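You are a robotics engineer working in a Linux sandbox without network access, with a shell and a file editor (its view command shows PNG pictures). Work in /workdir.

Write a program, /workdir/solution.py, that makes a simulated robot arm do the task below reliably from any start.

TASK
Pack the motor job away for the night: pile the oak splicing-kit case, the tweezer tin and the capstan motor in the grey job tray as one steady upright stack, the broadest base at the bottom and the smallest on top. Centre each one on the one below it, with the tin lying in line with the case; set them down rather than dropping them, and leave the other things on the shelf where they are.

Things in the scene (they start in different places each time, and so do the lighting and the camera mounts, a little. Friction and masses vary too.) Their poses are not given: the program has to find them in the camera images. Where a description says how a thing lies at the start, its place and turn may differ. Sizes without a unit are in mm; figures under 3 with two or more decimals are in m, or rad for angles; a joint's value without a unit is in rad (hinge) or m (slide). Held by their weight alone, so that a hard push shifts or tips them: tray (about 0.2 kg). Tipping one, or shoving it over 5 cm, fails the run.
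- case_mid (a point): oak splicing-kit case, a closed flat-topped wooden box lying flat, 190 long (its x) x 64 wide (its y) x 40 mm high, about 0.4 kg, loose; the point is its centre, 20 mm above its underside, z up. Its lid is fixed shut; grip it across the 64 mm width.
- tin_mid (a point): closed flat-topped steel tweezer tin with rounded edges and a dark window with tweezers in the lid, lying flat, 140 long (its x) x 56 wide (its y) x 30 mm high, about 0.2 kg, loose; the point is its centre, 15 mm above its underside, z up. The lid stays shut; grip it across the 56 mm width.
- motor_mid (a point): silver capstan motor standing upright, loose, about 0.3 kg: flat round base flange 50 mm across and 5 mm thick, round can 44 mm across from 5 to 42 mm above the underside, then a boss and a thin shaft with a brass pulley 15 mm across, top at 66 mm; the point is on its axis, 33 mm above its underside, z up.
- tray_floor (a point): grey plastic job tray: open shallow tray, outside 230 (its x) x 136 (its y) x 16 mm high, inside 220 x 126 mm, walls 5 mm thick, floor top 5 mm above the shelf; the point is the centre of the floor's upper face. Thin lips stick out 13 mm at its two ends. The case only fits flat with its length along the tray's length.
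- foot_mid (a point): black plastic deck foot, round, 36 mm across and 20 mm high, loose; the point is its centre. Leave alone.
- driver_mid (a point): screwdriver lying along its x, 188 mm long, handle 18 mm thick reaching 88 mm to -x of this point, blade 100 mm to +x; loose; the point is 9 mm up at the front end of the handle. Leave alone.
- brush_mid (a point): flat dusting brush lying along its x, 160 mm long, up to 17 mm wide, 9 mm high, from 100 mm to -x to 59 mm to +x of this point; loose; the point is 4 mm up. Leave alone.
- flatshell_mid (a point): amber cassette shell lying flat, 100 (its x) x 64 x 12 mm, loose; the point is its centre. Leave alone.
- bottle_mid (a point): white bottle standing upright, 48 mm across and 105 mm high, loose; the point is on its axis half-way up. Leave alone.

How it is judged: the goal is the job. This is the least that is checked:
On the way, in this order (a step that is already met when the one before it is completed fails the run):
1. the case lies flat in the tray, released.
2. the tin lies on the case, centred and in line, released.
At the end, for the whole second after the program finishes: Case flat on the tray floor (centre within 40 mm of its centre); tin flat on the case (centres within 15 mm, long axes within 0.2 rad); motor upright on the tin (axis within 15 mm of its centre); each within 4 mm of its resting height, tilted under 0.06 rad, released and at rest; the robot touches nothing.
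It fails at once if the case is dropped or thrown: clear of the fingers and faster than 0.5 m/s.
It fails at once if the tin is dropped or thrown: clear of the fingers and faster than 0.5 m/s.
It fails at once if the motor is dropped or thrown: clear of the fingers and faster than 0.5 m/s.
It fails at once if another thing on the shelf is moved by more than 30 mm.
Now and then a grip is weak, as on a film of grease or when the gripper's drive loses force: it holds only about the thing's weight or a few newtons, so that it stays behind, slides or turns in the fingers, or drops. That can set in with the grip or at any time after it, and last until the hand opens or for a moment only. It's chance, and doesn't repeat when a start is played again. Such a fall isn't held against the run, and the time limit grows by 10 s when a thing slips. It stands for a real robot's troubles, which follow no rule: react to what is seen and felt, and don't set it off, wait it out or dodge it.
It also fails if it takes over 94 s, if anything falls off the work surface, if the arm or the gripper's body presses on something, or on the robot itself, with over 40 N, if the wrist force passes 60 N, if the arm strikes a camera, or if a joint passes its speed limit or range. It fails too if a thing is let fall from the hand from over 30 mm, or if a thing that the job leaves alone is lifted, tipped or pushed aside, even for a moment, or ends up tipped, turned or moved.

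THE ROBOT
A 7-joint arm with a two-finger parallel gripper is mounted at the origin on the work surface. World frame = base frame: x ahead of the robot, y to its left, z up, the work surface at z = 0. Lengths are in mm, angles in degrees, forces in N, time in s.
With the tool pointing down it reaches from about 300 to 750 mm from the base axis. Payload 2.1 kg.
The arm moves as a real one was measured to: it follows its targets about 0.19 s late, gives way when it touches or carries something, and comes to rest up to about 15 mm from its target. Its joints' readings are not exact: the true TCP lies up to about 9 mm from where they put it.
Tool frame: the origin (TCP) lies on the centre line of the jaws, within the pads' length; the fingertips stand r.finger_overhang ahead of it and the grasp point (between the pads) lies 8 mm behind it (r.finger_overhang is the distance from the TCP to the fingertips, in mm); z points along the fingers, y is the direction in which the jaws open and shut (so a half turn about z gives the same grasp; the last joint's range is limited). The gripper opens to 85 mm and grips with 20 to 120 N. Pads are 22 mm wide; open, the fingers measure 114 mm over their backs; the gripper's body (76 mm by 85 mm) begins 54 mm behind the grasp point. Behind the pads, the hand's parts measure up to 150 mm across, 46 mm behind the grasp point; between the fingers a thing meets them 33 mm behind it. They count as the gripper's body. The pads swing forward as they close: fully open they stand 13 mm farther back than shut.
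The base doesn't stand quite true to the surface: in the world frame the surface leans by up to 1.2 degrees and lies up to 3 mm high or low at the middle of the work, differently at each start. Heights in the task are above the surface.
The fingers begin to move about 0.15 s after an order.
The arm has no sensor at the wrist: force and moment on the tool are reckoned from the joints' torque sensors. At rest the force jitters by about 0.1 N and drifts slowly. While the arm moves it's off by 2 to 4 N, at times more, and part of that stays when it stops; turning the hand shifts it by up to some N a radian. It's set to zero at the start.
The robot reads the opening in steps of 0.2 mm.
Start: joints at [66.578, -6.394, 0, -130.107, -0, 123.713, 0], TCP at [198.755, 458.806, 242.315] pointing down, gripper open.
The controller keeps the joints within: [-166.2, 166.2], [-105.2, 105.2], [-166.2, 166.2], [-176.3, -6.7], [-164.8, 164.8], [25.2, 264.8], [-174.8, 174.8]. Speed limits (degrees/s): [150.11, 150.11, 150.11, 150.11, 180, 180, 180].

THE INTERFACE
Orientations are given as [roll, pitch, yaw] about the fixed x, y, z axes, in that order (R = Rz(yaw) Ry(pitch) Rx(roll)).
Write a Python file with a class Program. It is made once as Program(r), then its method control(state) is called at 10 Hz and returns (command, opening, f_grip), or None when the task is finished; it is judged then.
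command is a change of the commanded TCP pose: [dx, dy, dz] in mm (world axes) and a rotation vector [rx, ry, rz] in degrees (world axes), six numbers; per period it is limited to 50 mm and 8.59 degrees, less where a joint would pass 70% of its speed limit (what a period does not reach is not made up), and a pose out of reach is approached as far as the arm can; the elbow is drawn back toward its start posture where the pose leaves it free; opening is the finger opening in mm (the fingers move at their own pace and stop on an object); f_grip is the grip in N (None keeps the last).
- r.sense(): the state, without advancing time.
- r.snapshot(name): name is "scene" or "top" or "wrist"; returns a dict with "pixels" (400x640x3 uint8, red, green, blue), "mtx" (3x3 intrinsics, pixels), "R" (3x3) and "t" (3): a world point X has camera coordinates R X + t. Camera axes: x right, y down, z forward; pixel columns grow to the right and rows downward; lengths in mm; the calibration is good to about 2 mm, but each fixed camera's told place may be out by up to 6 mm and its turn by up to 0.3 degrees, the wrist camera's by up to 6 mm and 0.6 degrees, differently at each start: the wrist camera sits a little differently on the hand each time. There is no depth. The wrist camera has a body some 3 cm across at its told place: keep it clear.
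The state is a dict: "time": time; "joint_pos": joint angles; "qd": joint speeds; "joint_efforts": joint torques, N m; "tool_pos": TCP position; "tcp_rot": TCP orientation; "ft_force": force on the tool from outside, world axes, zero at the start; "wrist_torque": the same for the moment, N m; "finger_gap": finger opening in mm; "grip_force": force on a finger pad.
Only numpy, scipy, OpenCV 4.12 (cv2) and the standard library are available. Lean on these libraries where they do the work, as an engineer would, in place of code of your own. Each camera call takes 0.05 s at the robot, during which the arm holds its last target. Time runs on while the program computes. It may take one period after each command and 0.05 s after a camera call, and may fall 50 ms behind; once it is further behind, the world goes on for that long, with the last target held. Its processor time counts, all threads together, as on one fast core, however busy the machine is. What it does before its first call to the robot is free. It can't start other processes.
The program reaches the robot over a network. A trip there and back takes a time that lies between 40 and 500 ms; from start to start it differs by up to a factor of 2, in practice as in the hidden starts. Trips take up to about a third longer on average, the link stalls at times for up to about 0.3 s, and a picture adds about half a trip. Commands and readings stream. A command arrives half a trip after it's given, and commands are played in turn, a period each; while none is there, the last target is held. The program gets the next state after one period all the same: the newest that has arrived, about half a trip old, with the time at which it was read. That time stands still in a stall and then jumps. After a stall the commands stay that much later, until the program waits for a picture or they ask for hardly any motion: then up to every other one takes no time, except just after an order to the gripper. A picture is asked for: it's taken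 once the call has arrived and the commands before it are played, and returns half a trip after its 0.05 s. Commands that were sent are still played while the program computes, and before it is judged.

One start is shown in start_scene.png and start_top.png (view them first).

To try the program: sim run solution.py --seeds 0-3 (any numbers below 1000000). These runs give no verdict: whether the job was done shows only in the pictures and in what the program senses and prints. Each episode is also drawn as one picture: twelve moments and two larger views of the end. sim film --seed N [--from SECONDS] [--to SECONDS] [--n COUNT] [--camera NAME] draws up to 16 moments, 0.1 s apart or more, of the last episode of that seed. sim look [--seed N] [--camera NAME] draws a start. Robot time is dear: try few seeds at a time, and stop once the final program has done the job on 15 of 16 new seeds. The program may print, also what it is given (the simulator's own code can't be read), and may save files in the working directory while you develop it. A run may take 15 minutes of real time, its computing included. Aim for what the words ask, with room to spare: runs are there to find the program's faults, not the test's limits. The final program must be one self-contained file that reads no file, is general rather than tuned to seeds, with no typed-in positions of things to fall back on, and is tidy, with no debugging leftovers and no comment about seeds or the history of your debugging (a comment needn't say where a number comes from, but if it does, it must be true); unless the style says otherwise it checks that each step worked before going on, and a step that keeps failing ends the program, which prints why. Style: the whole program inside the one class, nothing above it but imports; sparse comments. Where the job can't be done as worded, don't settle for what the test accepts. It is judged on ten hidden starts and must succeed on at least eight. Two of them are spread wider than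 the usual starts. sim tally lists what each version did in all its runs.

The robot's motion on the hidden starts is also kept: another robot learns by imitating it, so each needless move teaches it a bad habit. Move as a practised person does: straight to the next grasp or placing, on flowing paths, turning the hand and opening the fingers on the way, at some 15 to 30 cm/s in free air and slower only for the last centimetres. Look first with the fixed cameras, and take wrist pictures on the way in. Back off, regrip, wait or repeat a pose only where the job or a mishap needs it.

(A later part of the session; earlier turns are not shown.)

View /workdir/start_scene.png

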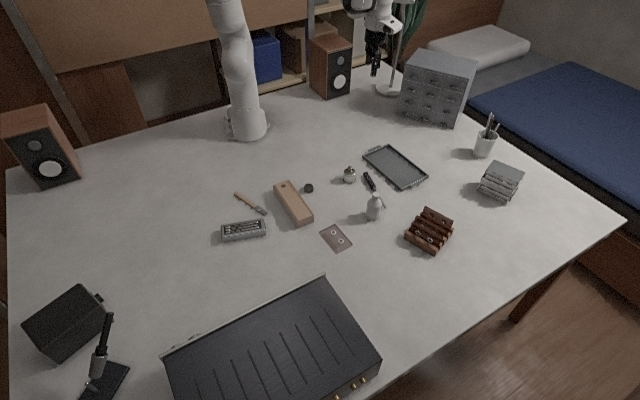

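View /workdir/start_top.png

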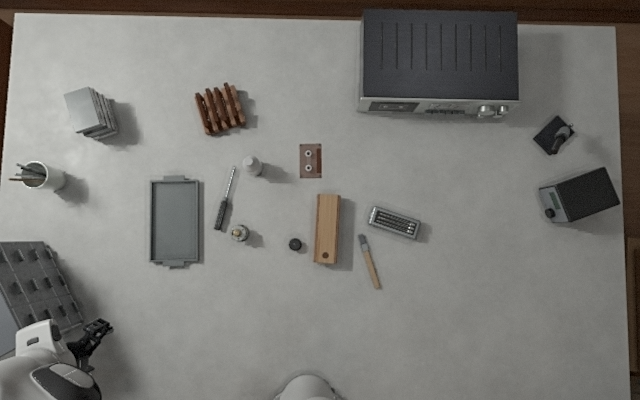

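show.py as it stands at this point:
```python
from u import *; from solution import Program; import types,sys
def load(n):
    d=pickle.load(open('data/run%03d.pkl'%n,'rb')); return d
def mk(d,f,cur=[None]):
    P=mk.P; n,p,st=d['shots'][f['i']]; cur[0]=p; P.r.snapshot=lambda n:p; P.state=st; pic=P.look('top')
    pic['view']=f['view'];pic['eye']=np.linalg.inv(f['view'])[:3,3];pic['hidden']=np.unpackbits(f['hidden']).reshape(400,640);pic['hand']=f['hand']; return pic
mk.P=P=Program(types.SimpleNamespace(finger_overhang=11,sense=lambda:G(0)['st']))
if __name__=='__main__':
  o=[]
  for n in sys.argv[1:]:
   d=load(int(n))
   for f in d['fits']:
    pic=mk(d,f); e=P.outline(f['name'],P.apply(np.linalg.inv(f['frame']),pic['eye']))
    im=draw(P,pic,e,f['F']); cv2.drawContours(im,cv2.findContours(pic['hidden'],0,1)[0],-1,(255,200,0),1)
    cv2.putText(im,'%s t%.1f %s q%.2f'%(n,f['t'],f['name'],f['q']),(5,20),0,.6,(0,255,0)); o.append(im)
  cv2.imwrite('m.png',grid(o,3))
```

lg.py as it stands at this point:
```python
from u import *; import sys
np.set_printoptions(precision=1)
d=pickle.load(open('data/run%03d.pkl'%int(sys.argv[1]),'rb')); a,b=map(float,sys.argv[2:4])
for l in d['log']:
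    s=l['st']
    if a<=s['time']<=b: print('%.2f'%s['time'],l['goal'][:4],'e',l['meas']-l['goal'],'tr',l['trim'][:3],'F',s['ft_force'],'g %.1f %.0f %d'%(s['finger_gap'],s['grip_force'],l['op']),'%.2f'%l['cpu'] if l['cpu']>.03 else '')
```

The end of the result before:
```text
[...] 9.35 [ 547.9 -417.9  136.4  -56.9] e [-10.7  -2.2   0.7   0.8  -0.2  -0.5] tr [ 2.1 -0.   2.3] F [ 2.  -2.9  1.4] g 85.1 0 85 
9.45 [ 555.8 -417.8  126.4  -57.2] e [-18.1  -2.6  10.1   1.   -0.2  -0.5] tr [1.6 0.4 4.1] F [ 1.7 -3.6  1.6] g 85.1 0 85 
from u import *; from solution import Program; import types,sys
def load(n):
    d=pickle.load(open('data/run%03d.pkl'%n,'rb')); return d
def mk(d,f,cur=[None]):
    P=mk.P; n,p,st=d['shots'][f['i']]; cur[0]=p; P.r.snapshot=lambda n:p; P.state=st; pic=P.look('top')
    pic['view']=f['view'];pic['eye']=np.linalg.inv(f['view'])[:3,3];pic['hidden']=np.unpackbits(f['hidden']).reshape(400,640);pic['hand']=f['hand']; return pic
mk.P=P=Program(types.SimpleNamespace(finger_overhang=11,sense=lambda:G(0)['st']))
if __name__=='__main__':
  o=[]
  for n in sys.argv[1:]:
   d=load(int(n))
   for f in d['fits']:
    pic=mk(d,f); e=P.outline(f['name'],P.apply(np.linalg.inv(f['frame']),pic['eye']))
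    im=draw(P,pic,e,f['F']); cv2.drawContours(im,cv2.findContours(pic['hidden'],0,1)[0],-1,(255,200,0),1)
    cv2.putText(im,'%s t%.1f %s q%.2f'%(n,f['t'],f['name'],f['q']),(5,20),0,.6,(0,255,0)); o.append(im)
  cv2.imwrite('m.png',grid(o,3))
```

```bash
cd /workdir && python3 show.py 18
```

View /workdir/m.png

View /workdir/m2.png

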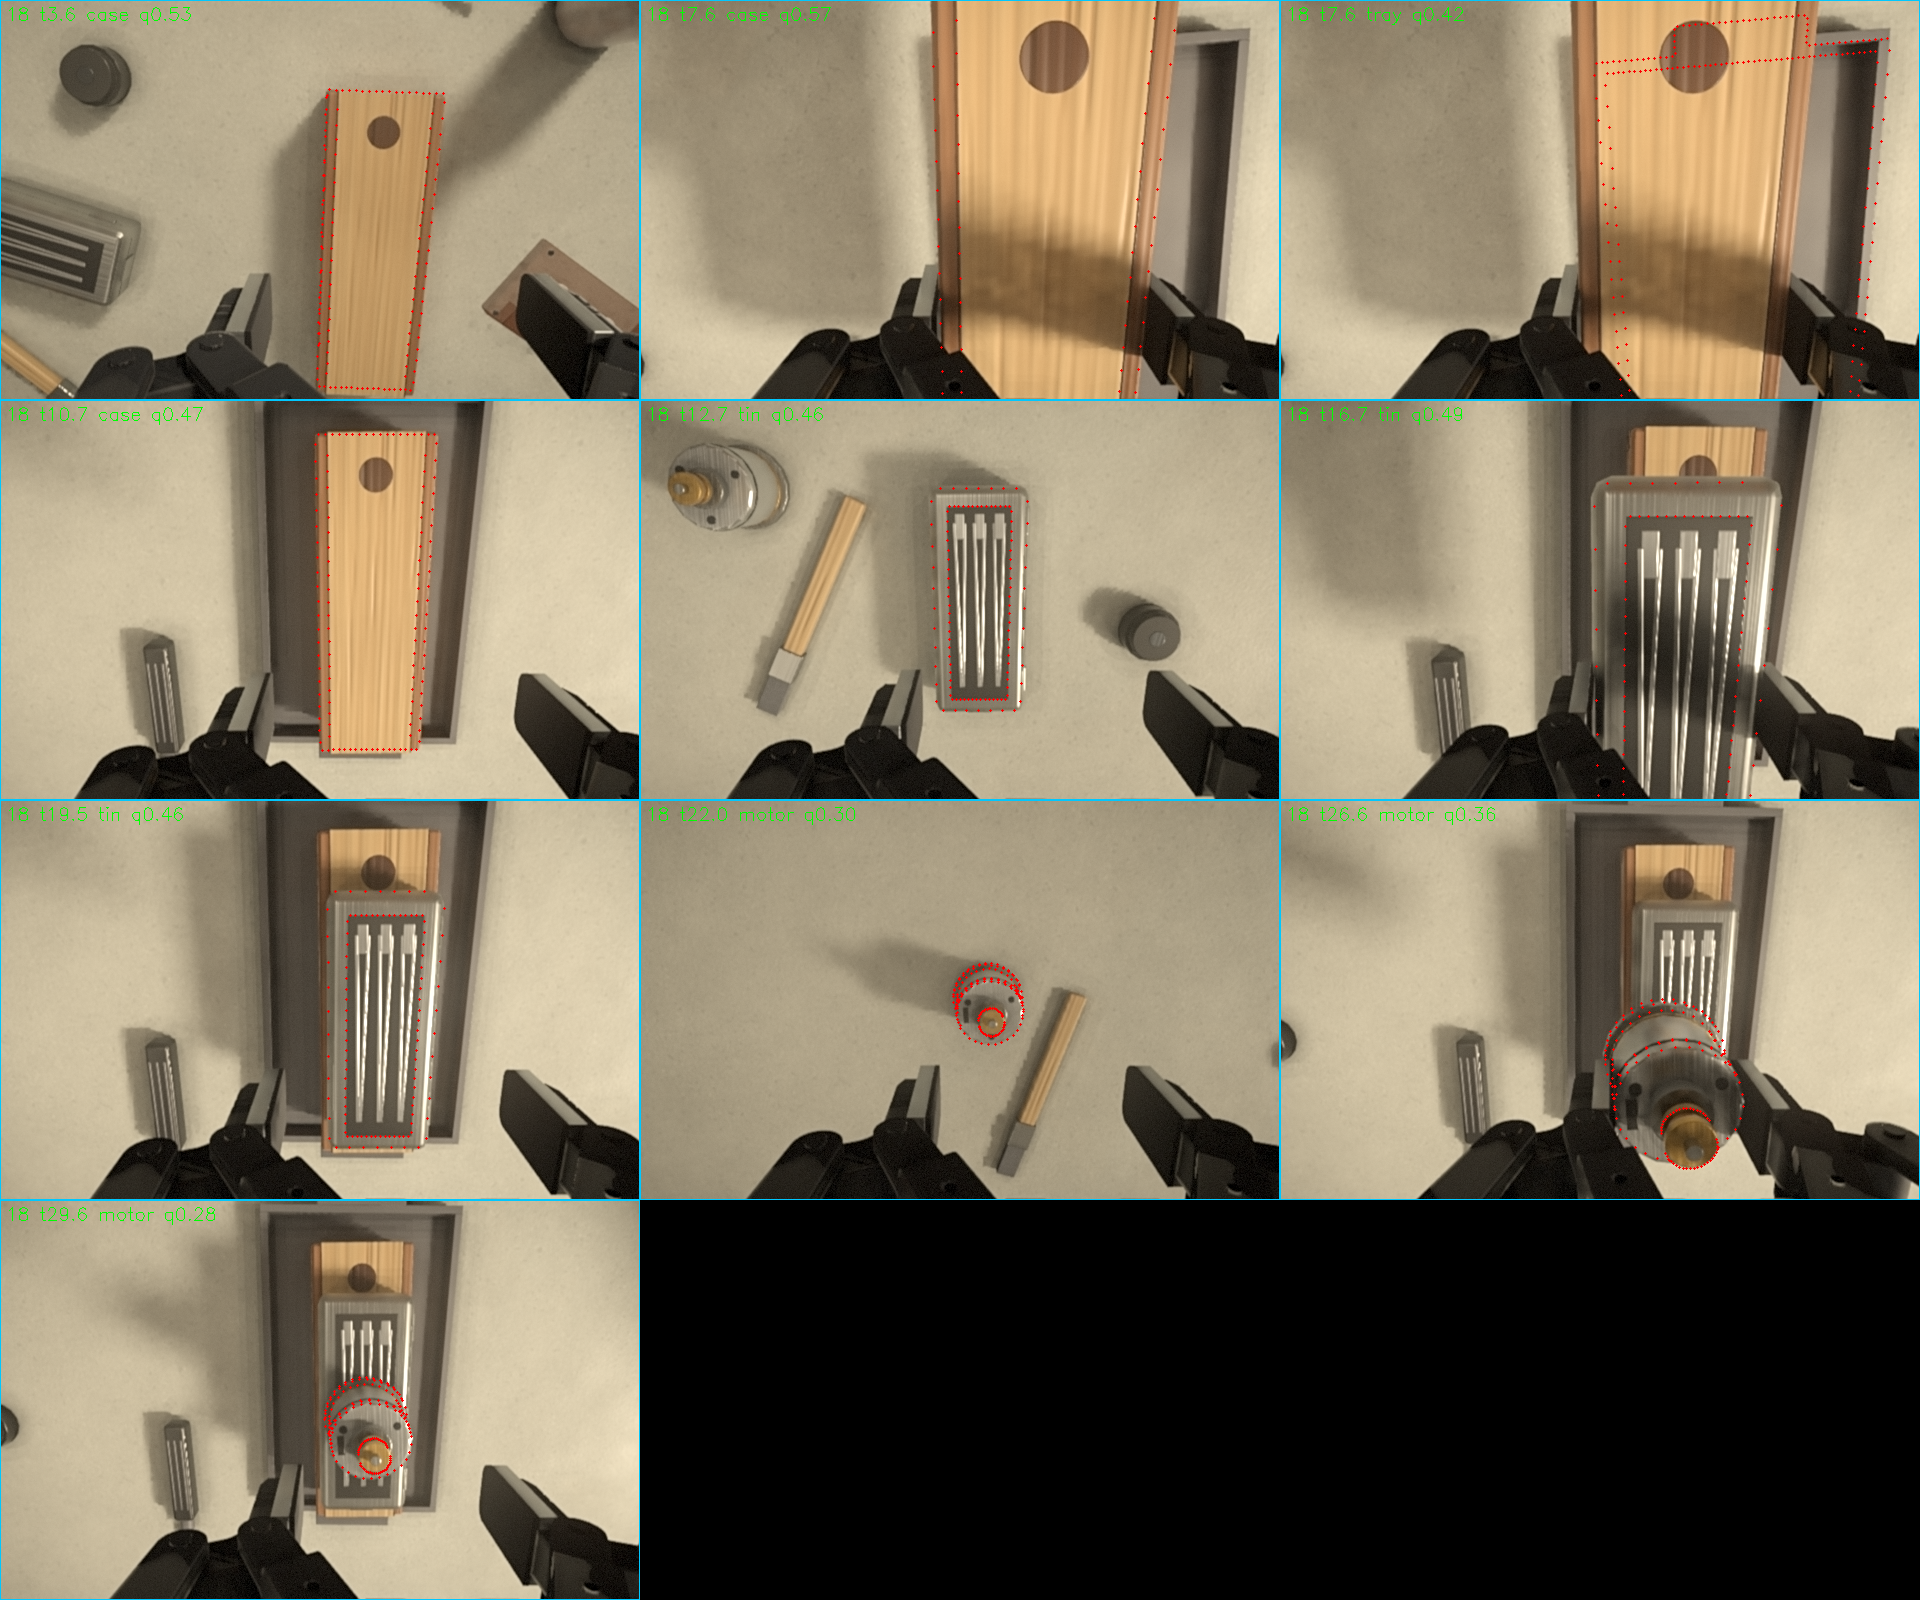

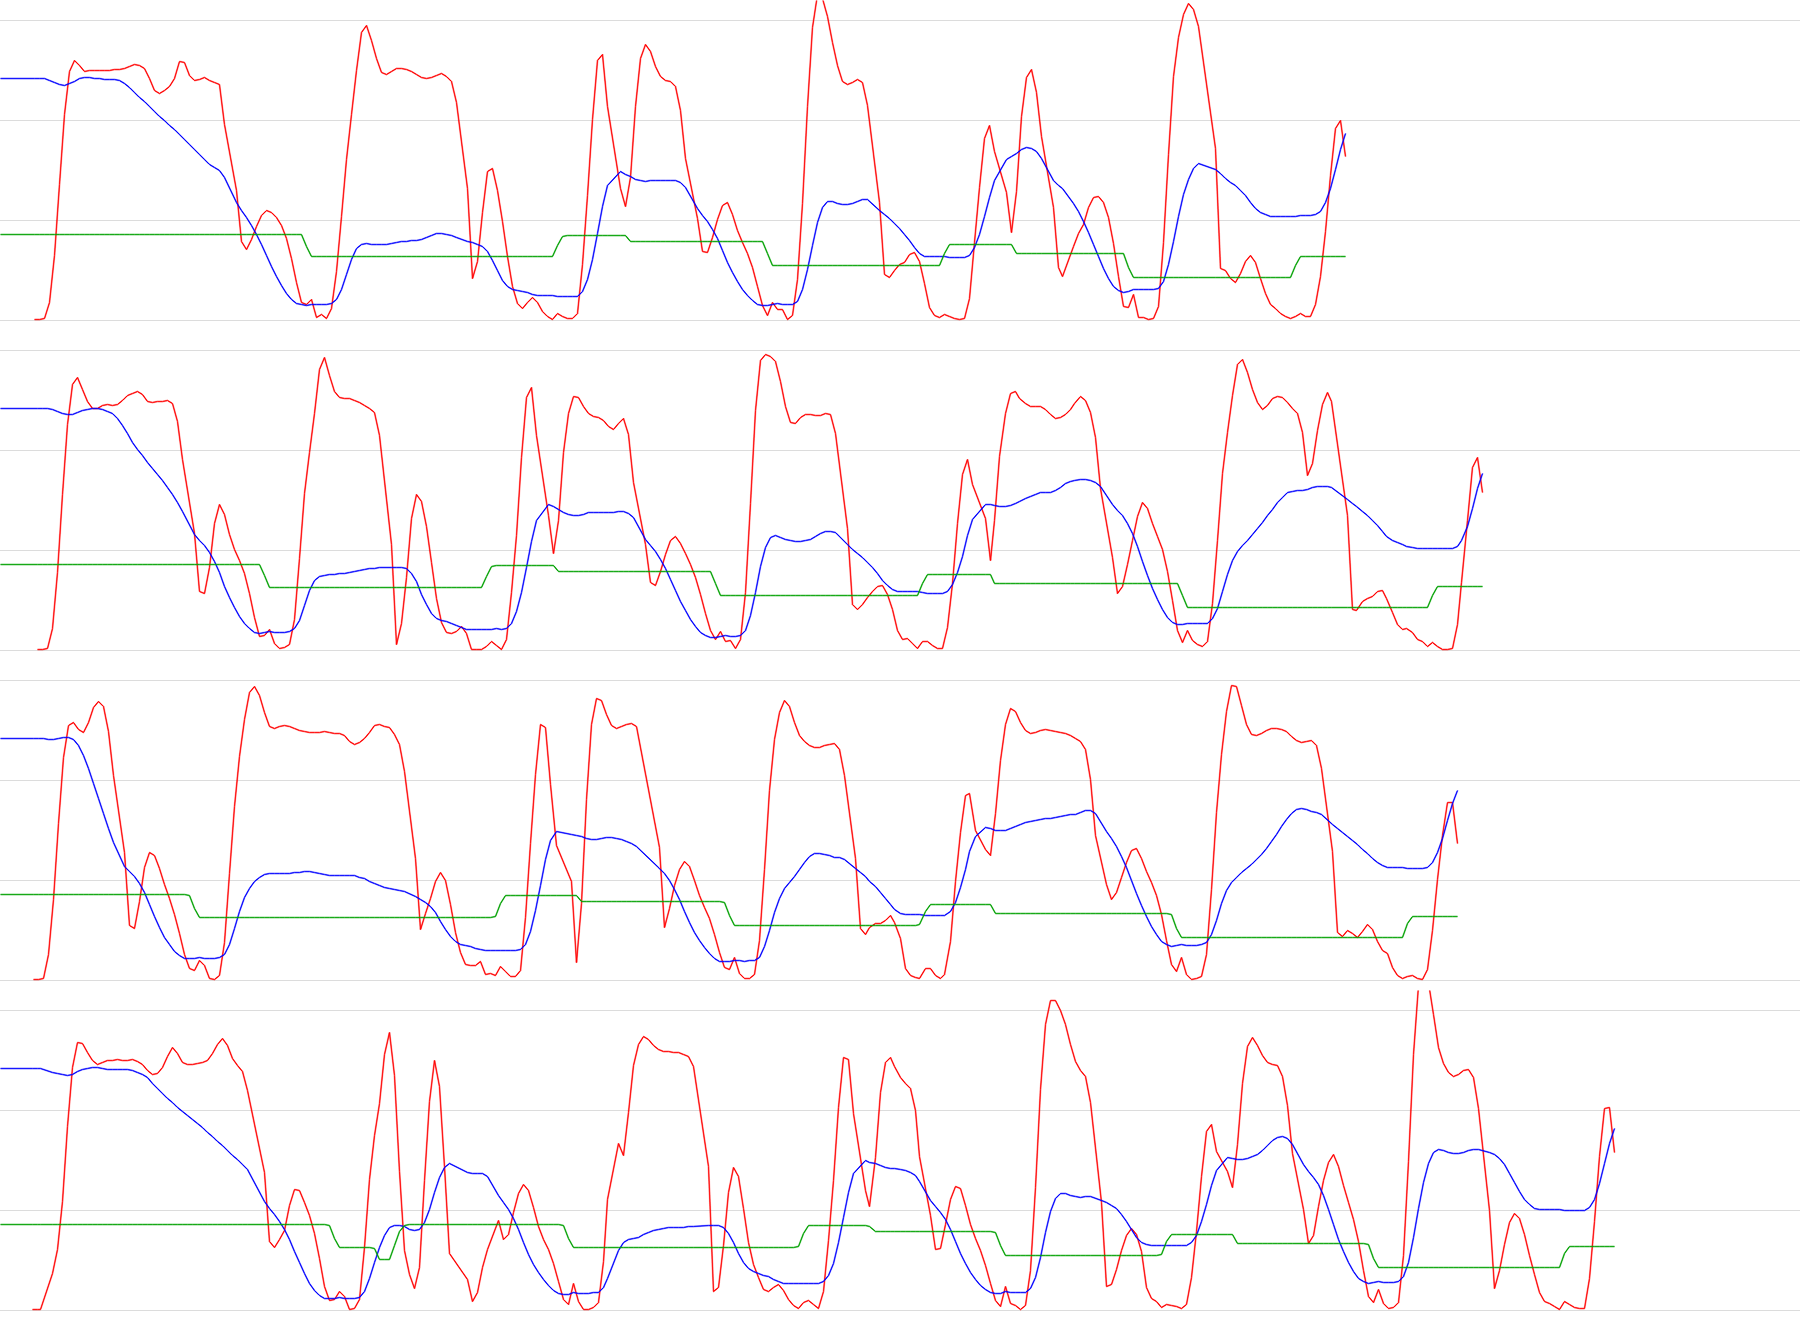

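```bash
cd /workdir && python3 show.py 17; python3 lg.py 17 8.6 12.3
```

View /workdir/m.png

```text
8.62 [463.  150.8  81.1   5.7] e [-19.4 -85.6   3.5  12.8  -0.   -0.6] tr [ 3.9 -1.6  7.7] F [-0.4 -0.9 -4.1] g 63.1 68 50 
8.72 [466.5 174.8  81.1   2.2] e [-18.3 -85.5   5.1  12.7  -0.5  -0.7] tr [ 4.2 -1.5  6.8] F [-1.2 -1.7 -3.7] g 63.1 68 50 
8.82 [469.2 194.3  81.1  -0.7] e [-16.3 -80.8   5.3  11.9  -0.9  -0.6] tr [ 4.4 -1.4  6.2] F [-0.9  0.  -4.1] g 63.1 68 50 
8.93 [471.3 206.8  80.9  -2.5] e [-14.4 -69.3   4.6  10.1  -0.9  -0.4] tr [ 4.6 -1.3  5.9] F [-0.5 -1.9 -4.6] g 63.1 68 50 
9.03 [474.9 213.6  79.1  -3.2] e [-14.4 -52.5   5.2   7.4  -0.7  -0.3] tr [ 5.  -1.2  5.8] F [-0.7 -0.5 -4.6] g 63.1 68 50 
9.12 [482.3 218.9  74.7  -3.3] e [-18.4 -36.3   8.1   4.5  -0.5  -0.1] tr [7.1 1.6 5.6] F [-1.7 -1.1 -4.4] g 63.1 68 50 0.15
9.36 [495.9 229.6  67.5  -3. ] e [-25.1 -17.5  11.4   0.6  -0.   -0. ] tr [ 6.3 -1.   6.8] F [-1.6 -0.1 -4.3] g 63.1 68 50 
9.46 [509.6 240.3  58.5  -2.8] e [-36.1 -25.6  18.6  -0.2   0.1   0. ] tr [ 6.1 -1.2  7.3] F [-1.3 -1.9 -3.7] g 63.1 68 50 
9.56 [516.8 245.   49.8  -2.7] e [-38.2 -28.   25.7  -0.8   0.1  -0. ] tr [ 6.3 -0.4  6.7] F [-3.1 -2.2 -3. ] g 63.1 68 50 
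9.66 [519.7 246.7  43.4  -2.7] e [-32.  -24.4  29.7  -0.8  -0.    0. ] tr [6.5 0.5 5.7] F [-1.3 -1.9 -3. ] g 63.1 68 50 
9.76 [520.1 246.9  39.1  -2.7] e [-20.9 -16.5  29.   -0.6  -0.2   0.1] tr [6.8 1.3 5.7] F [-0.4 -0.9 -3.6] g 63.1 68 50 
9.86 [520.1 246.9  35.9  -2.7] e [-11.2  -8.5  23.7  -0.3  -0.2   0.1] tr [7.3 1.7 5.7] F [ 0.1 -1.  -3.3] g 63.1 68 50 
9.96 [520.1 246.9  33.2  -2.7] e [-5.7 -3.3 15.9 -0.2  0.2 -0. ] tr [8.  1.6 5.7] F [-0.9 -1.  -3.1] g 63.1 68 50 
10.06 [520.1 246.9  30.7  -2.7] e [-3.3 -1.   9.1 -0.1  0.6 -0.2] tr [8.4 1.2 5.7] F [-0.9  0.3 -3.8] g 63.1 68 50 
10.16 [520.1 246.9  28.2  -2.7] e [-2.2 -0.5  5.4 -0.1  0.9 -0.4] tr [8.5 1.1 5.7] F [-1.3 -1.1 -3. ] g 63.1 68 50 
10.26 [520.1 246.9  25.7  -2.7] e [-1.4 -0.9  4.7 -0.1  1.1 -0.6] tr [8.4 1.3 5.7] F [ 0.1 -0.3 -4.1] g 63.1 68 50 
10.36 [520.1 246.9  23.2  -2.7] e [-1.  -1.7  5.8 -0.1  1.1 -0.7] tr [8.3 1.9 5.7] F [-0.3 -0.2 -3.5] g 63.1 68 50 
10.46 [520.1 246.9  20.7  -2.7] e [-0.3 -2.   7.5 -0.2  0.9 -0.7] tr [8.  2.4 5.7] F [-0.4 -0.8 -2.8] g 63.1 68 50 
10.56 [520.1 246.9  18.2  -2.7] e [ 0.9 -1.7  8.8 -0.1  0.6 -0.6] tr [7.3 2.6 5.7] F [-0.7 -0.9 -3.6] g 63.1 68 50 
10.66 [520.1 246.9  15.7  -2.7] e [ 1.9 -1.   9.5 -0.1  0.4 -0.5] tr [6.5 2.5 5.7] F [-1.5 -0.8 -0. ] g 63.1 69 50 
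10.76 [520.1 246.9  13.2  -2.7] e [ 3.4 -0.1 11.5 -0.1  0.  -0.4] tr [5.3 2.1 5.7] F [-1.8 -0.8 -1.1] g 63.1 69 50 
10.86 [520.1 246.9  19.2  -2.7] e [ 3.9  0.3  5.  -0.  -0.1 -0.4] tr [3.2 1.3 5.7] F [-2.6 -1.5  1. ] g 63.1 69 84 
10.96 [520.1 246.9  19.2  -2.7] e [ 4.2  0.4  4.9  0.  -0.2 -0.4] tr [3.2 1.3 5.7] F [-2.5 -1.6  2.9] g 63.1 69 84 
11.06 [520.1 246.9  19.2  -2.7] e [ 4.2  0.4  4.9  0.  -0.3 -0.4] tr [3.2 1.3 5.7] F [-2.4 -1.   3.3] g 63.1 69 84 
11.16 [520.  246.9  19.8  -2.7] e [ 3.7  0.3  3.8  0.1 -0.2 -0.5] tr [3.2 1.3 5.7] F [-1.1 -0.6 -0.5] g 74.5 0 84 
11.26 [519.5 247.   24.8  -2.7] e [ 4.   0.2 -1.4  0.1 -0.2 -0.5] tr [3.2 1.3 5.7] F [-1.  -0.6 -0.7] g 83.8 0 84 
11.36 [518.3 247.   37.   -2.7] e [  5.2   0.  -13.6   0.1  -0.2  -0.6] tr [3.2 1.3 5.7] F [-1.1 -0.9 -0.5] g 84.0 0 84 
11.46 [516.4 247.1  56.3  -2.7] e [  7.1  -0.2 -32.9   0.1  -0.3  -0.6] tr [3.2 1.3 5.7] F [-1.3 -0.5 -0.5] g 84.0 0 84 
11.56 [514.1 247.2  80.   -2.7] e [  9.7  -0.1 -56.1   0.2  -0.3  -0.6] tr [3.7 1.6 6.7] F [-1.5 -0.4 -1.4] g 84.0 0 84 
11.66 [511.7 247.3 103.8  -2.7] e [ 14.2   1.2 -74.9   0.2  -0.8  -0.4] tr [2.6 1.2 7.4] F [-1.8  0.2 -2.1] g 84.0 0 84 
11.76 [509.9 246.8 123.1  -2.7] e [ 18.6   3.5 -82.2  -0.   -1.2  -0.2] tr [0.9 0.5 7.8] F [-1.7 -0.9 -2.8] g 84.0 0 84 
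11.86 [509.5 241.8 135.2  -2.1] e [ 19.6   9.2 -74.4  -0.8  -1.3  -0.2] tr [-0.9 -0.1  8.1] F [-0.4 -0.7 -1.7] g 84.0 0 84 
11.96 [510.8 229.6 140.2  -0.7] e [ 17.4  21.5 -53.5  -2.5  -1.3  -0.3] tr [-2.8 -0.6  8.1] F [-1.8 -0.3 -0.5] g 84.0 0 84 
12.06 [513.7 210.2 140.8   1.4] e [ 12.4  40.3 -27.6  -4.7  -1.3  -0.3] tr [-5.4 -1.2  7.8] F [-0.6 -0.4 -0.5] g 84.0 0 84 
12.16 [517.4 186.4 140.8   4.1] e [ 5.5 61.1 -6.7 -6.8 -1.4 -0.4] tr [-6.9 -3.4  8.5] F [-1.1  0.6  0.2] g 84.0 0 78 0.04
```

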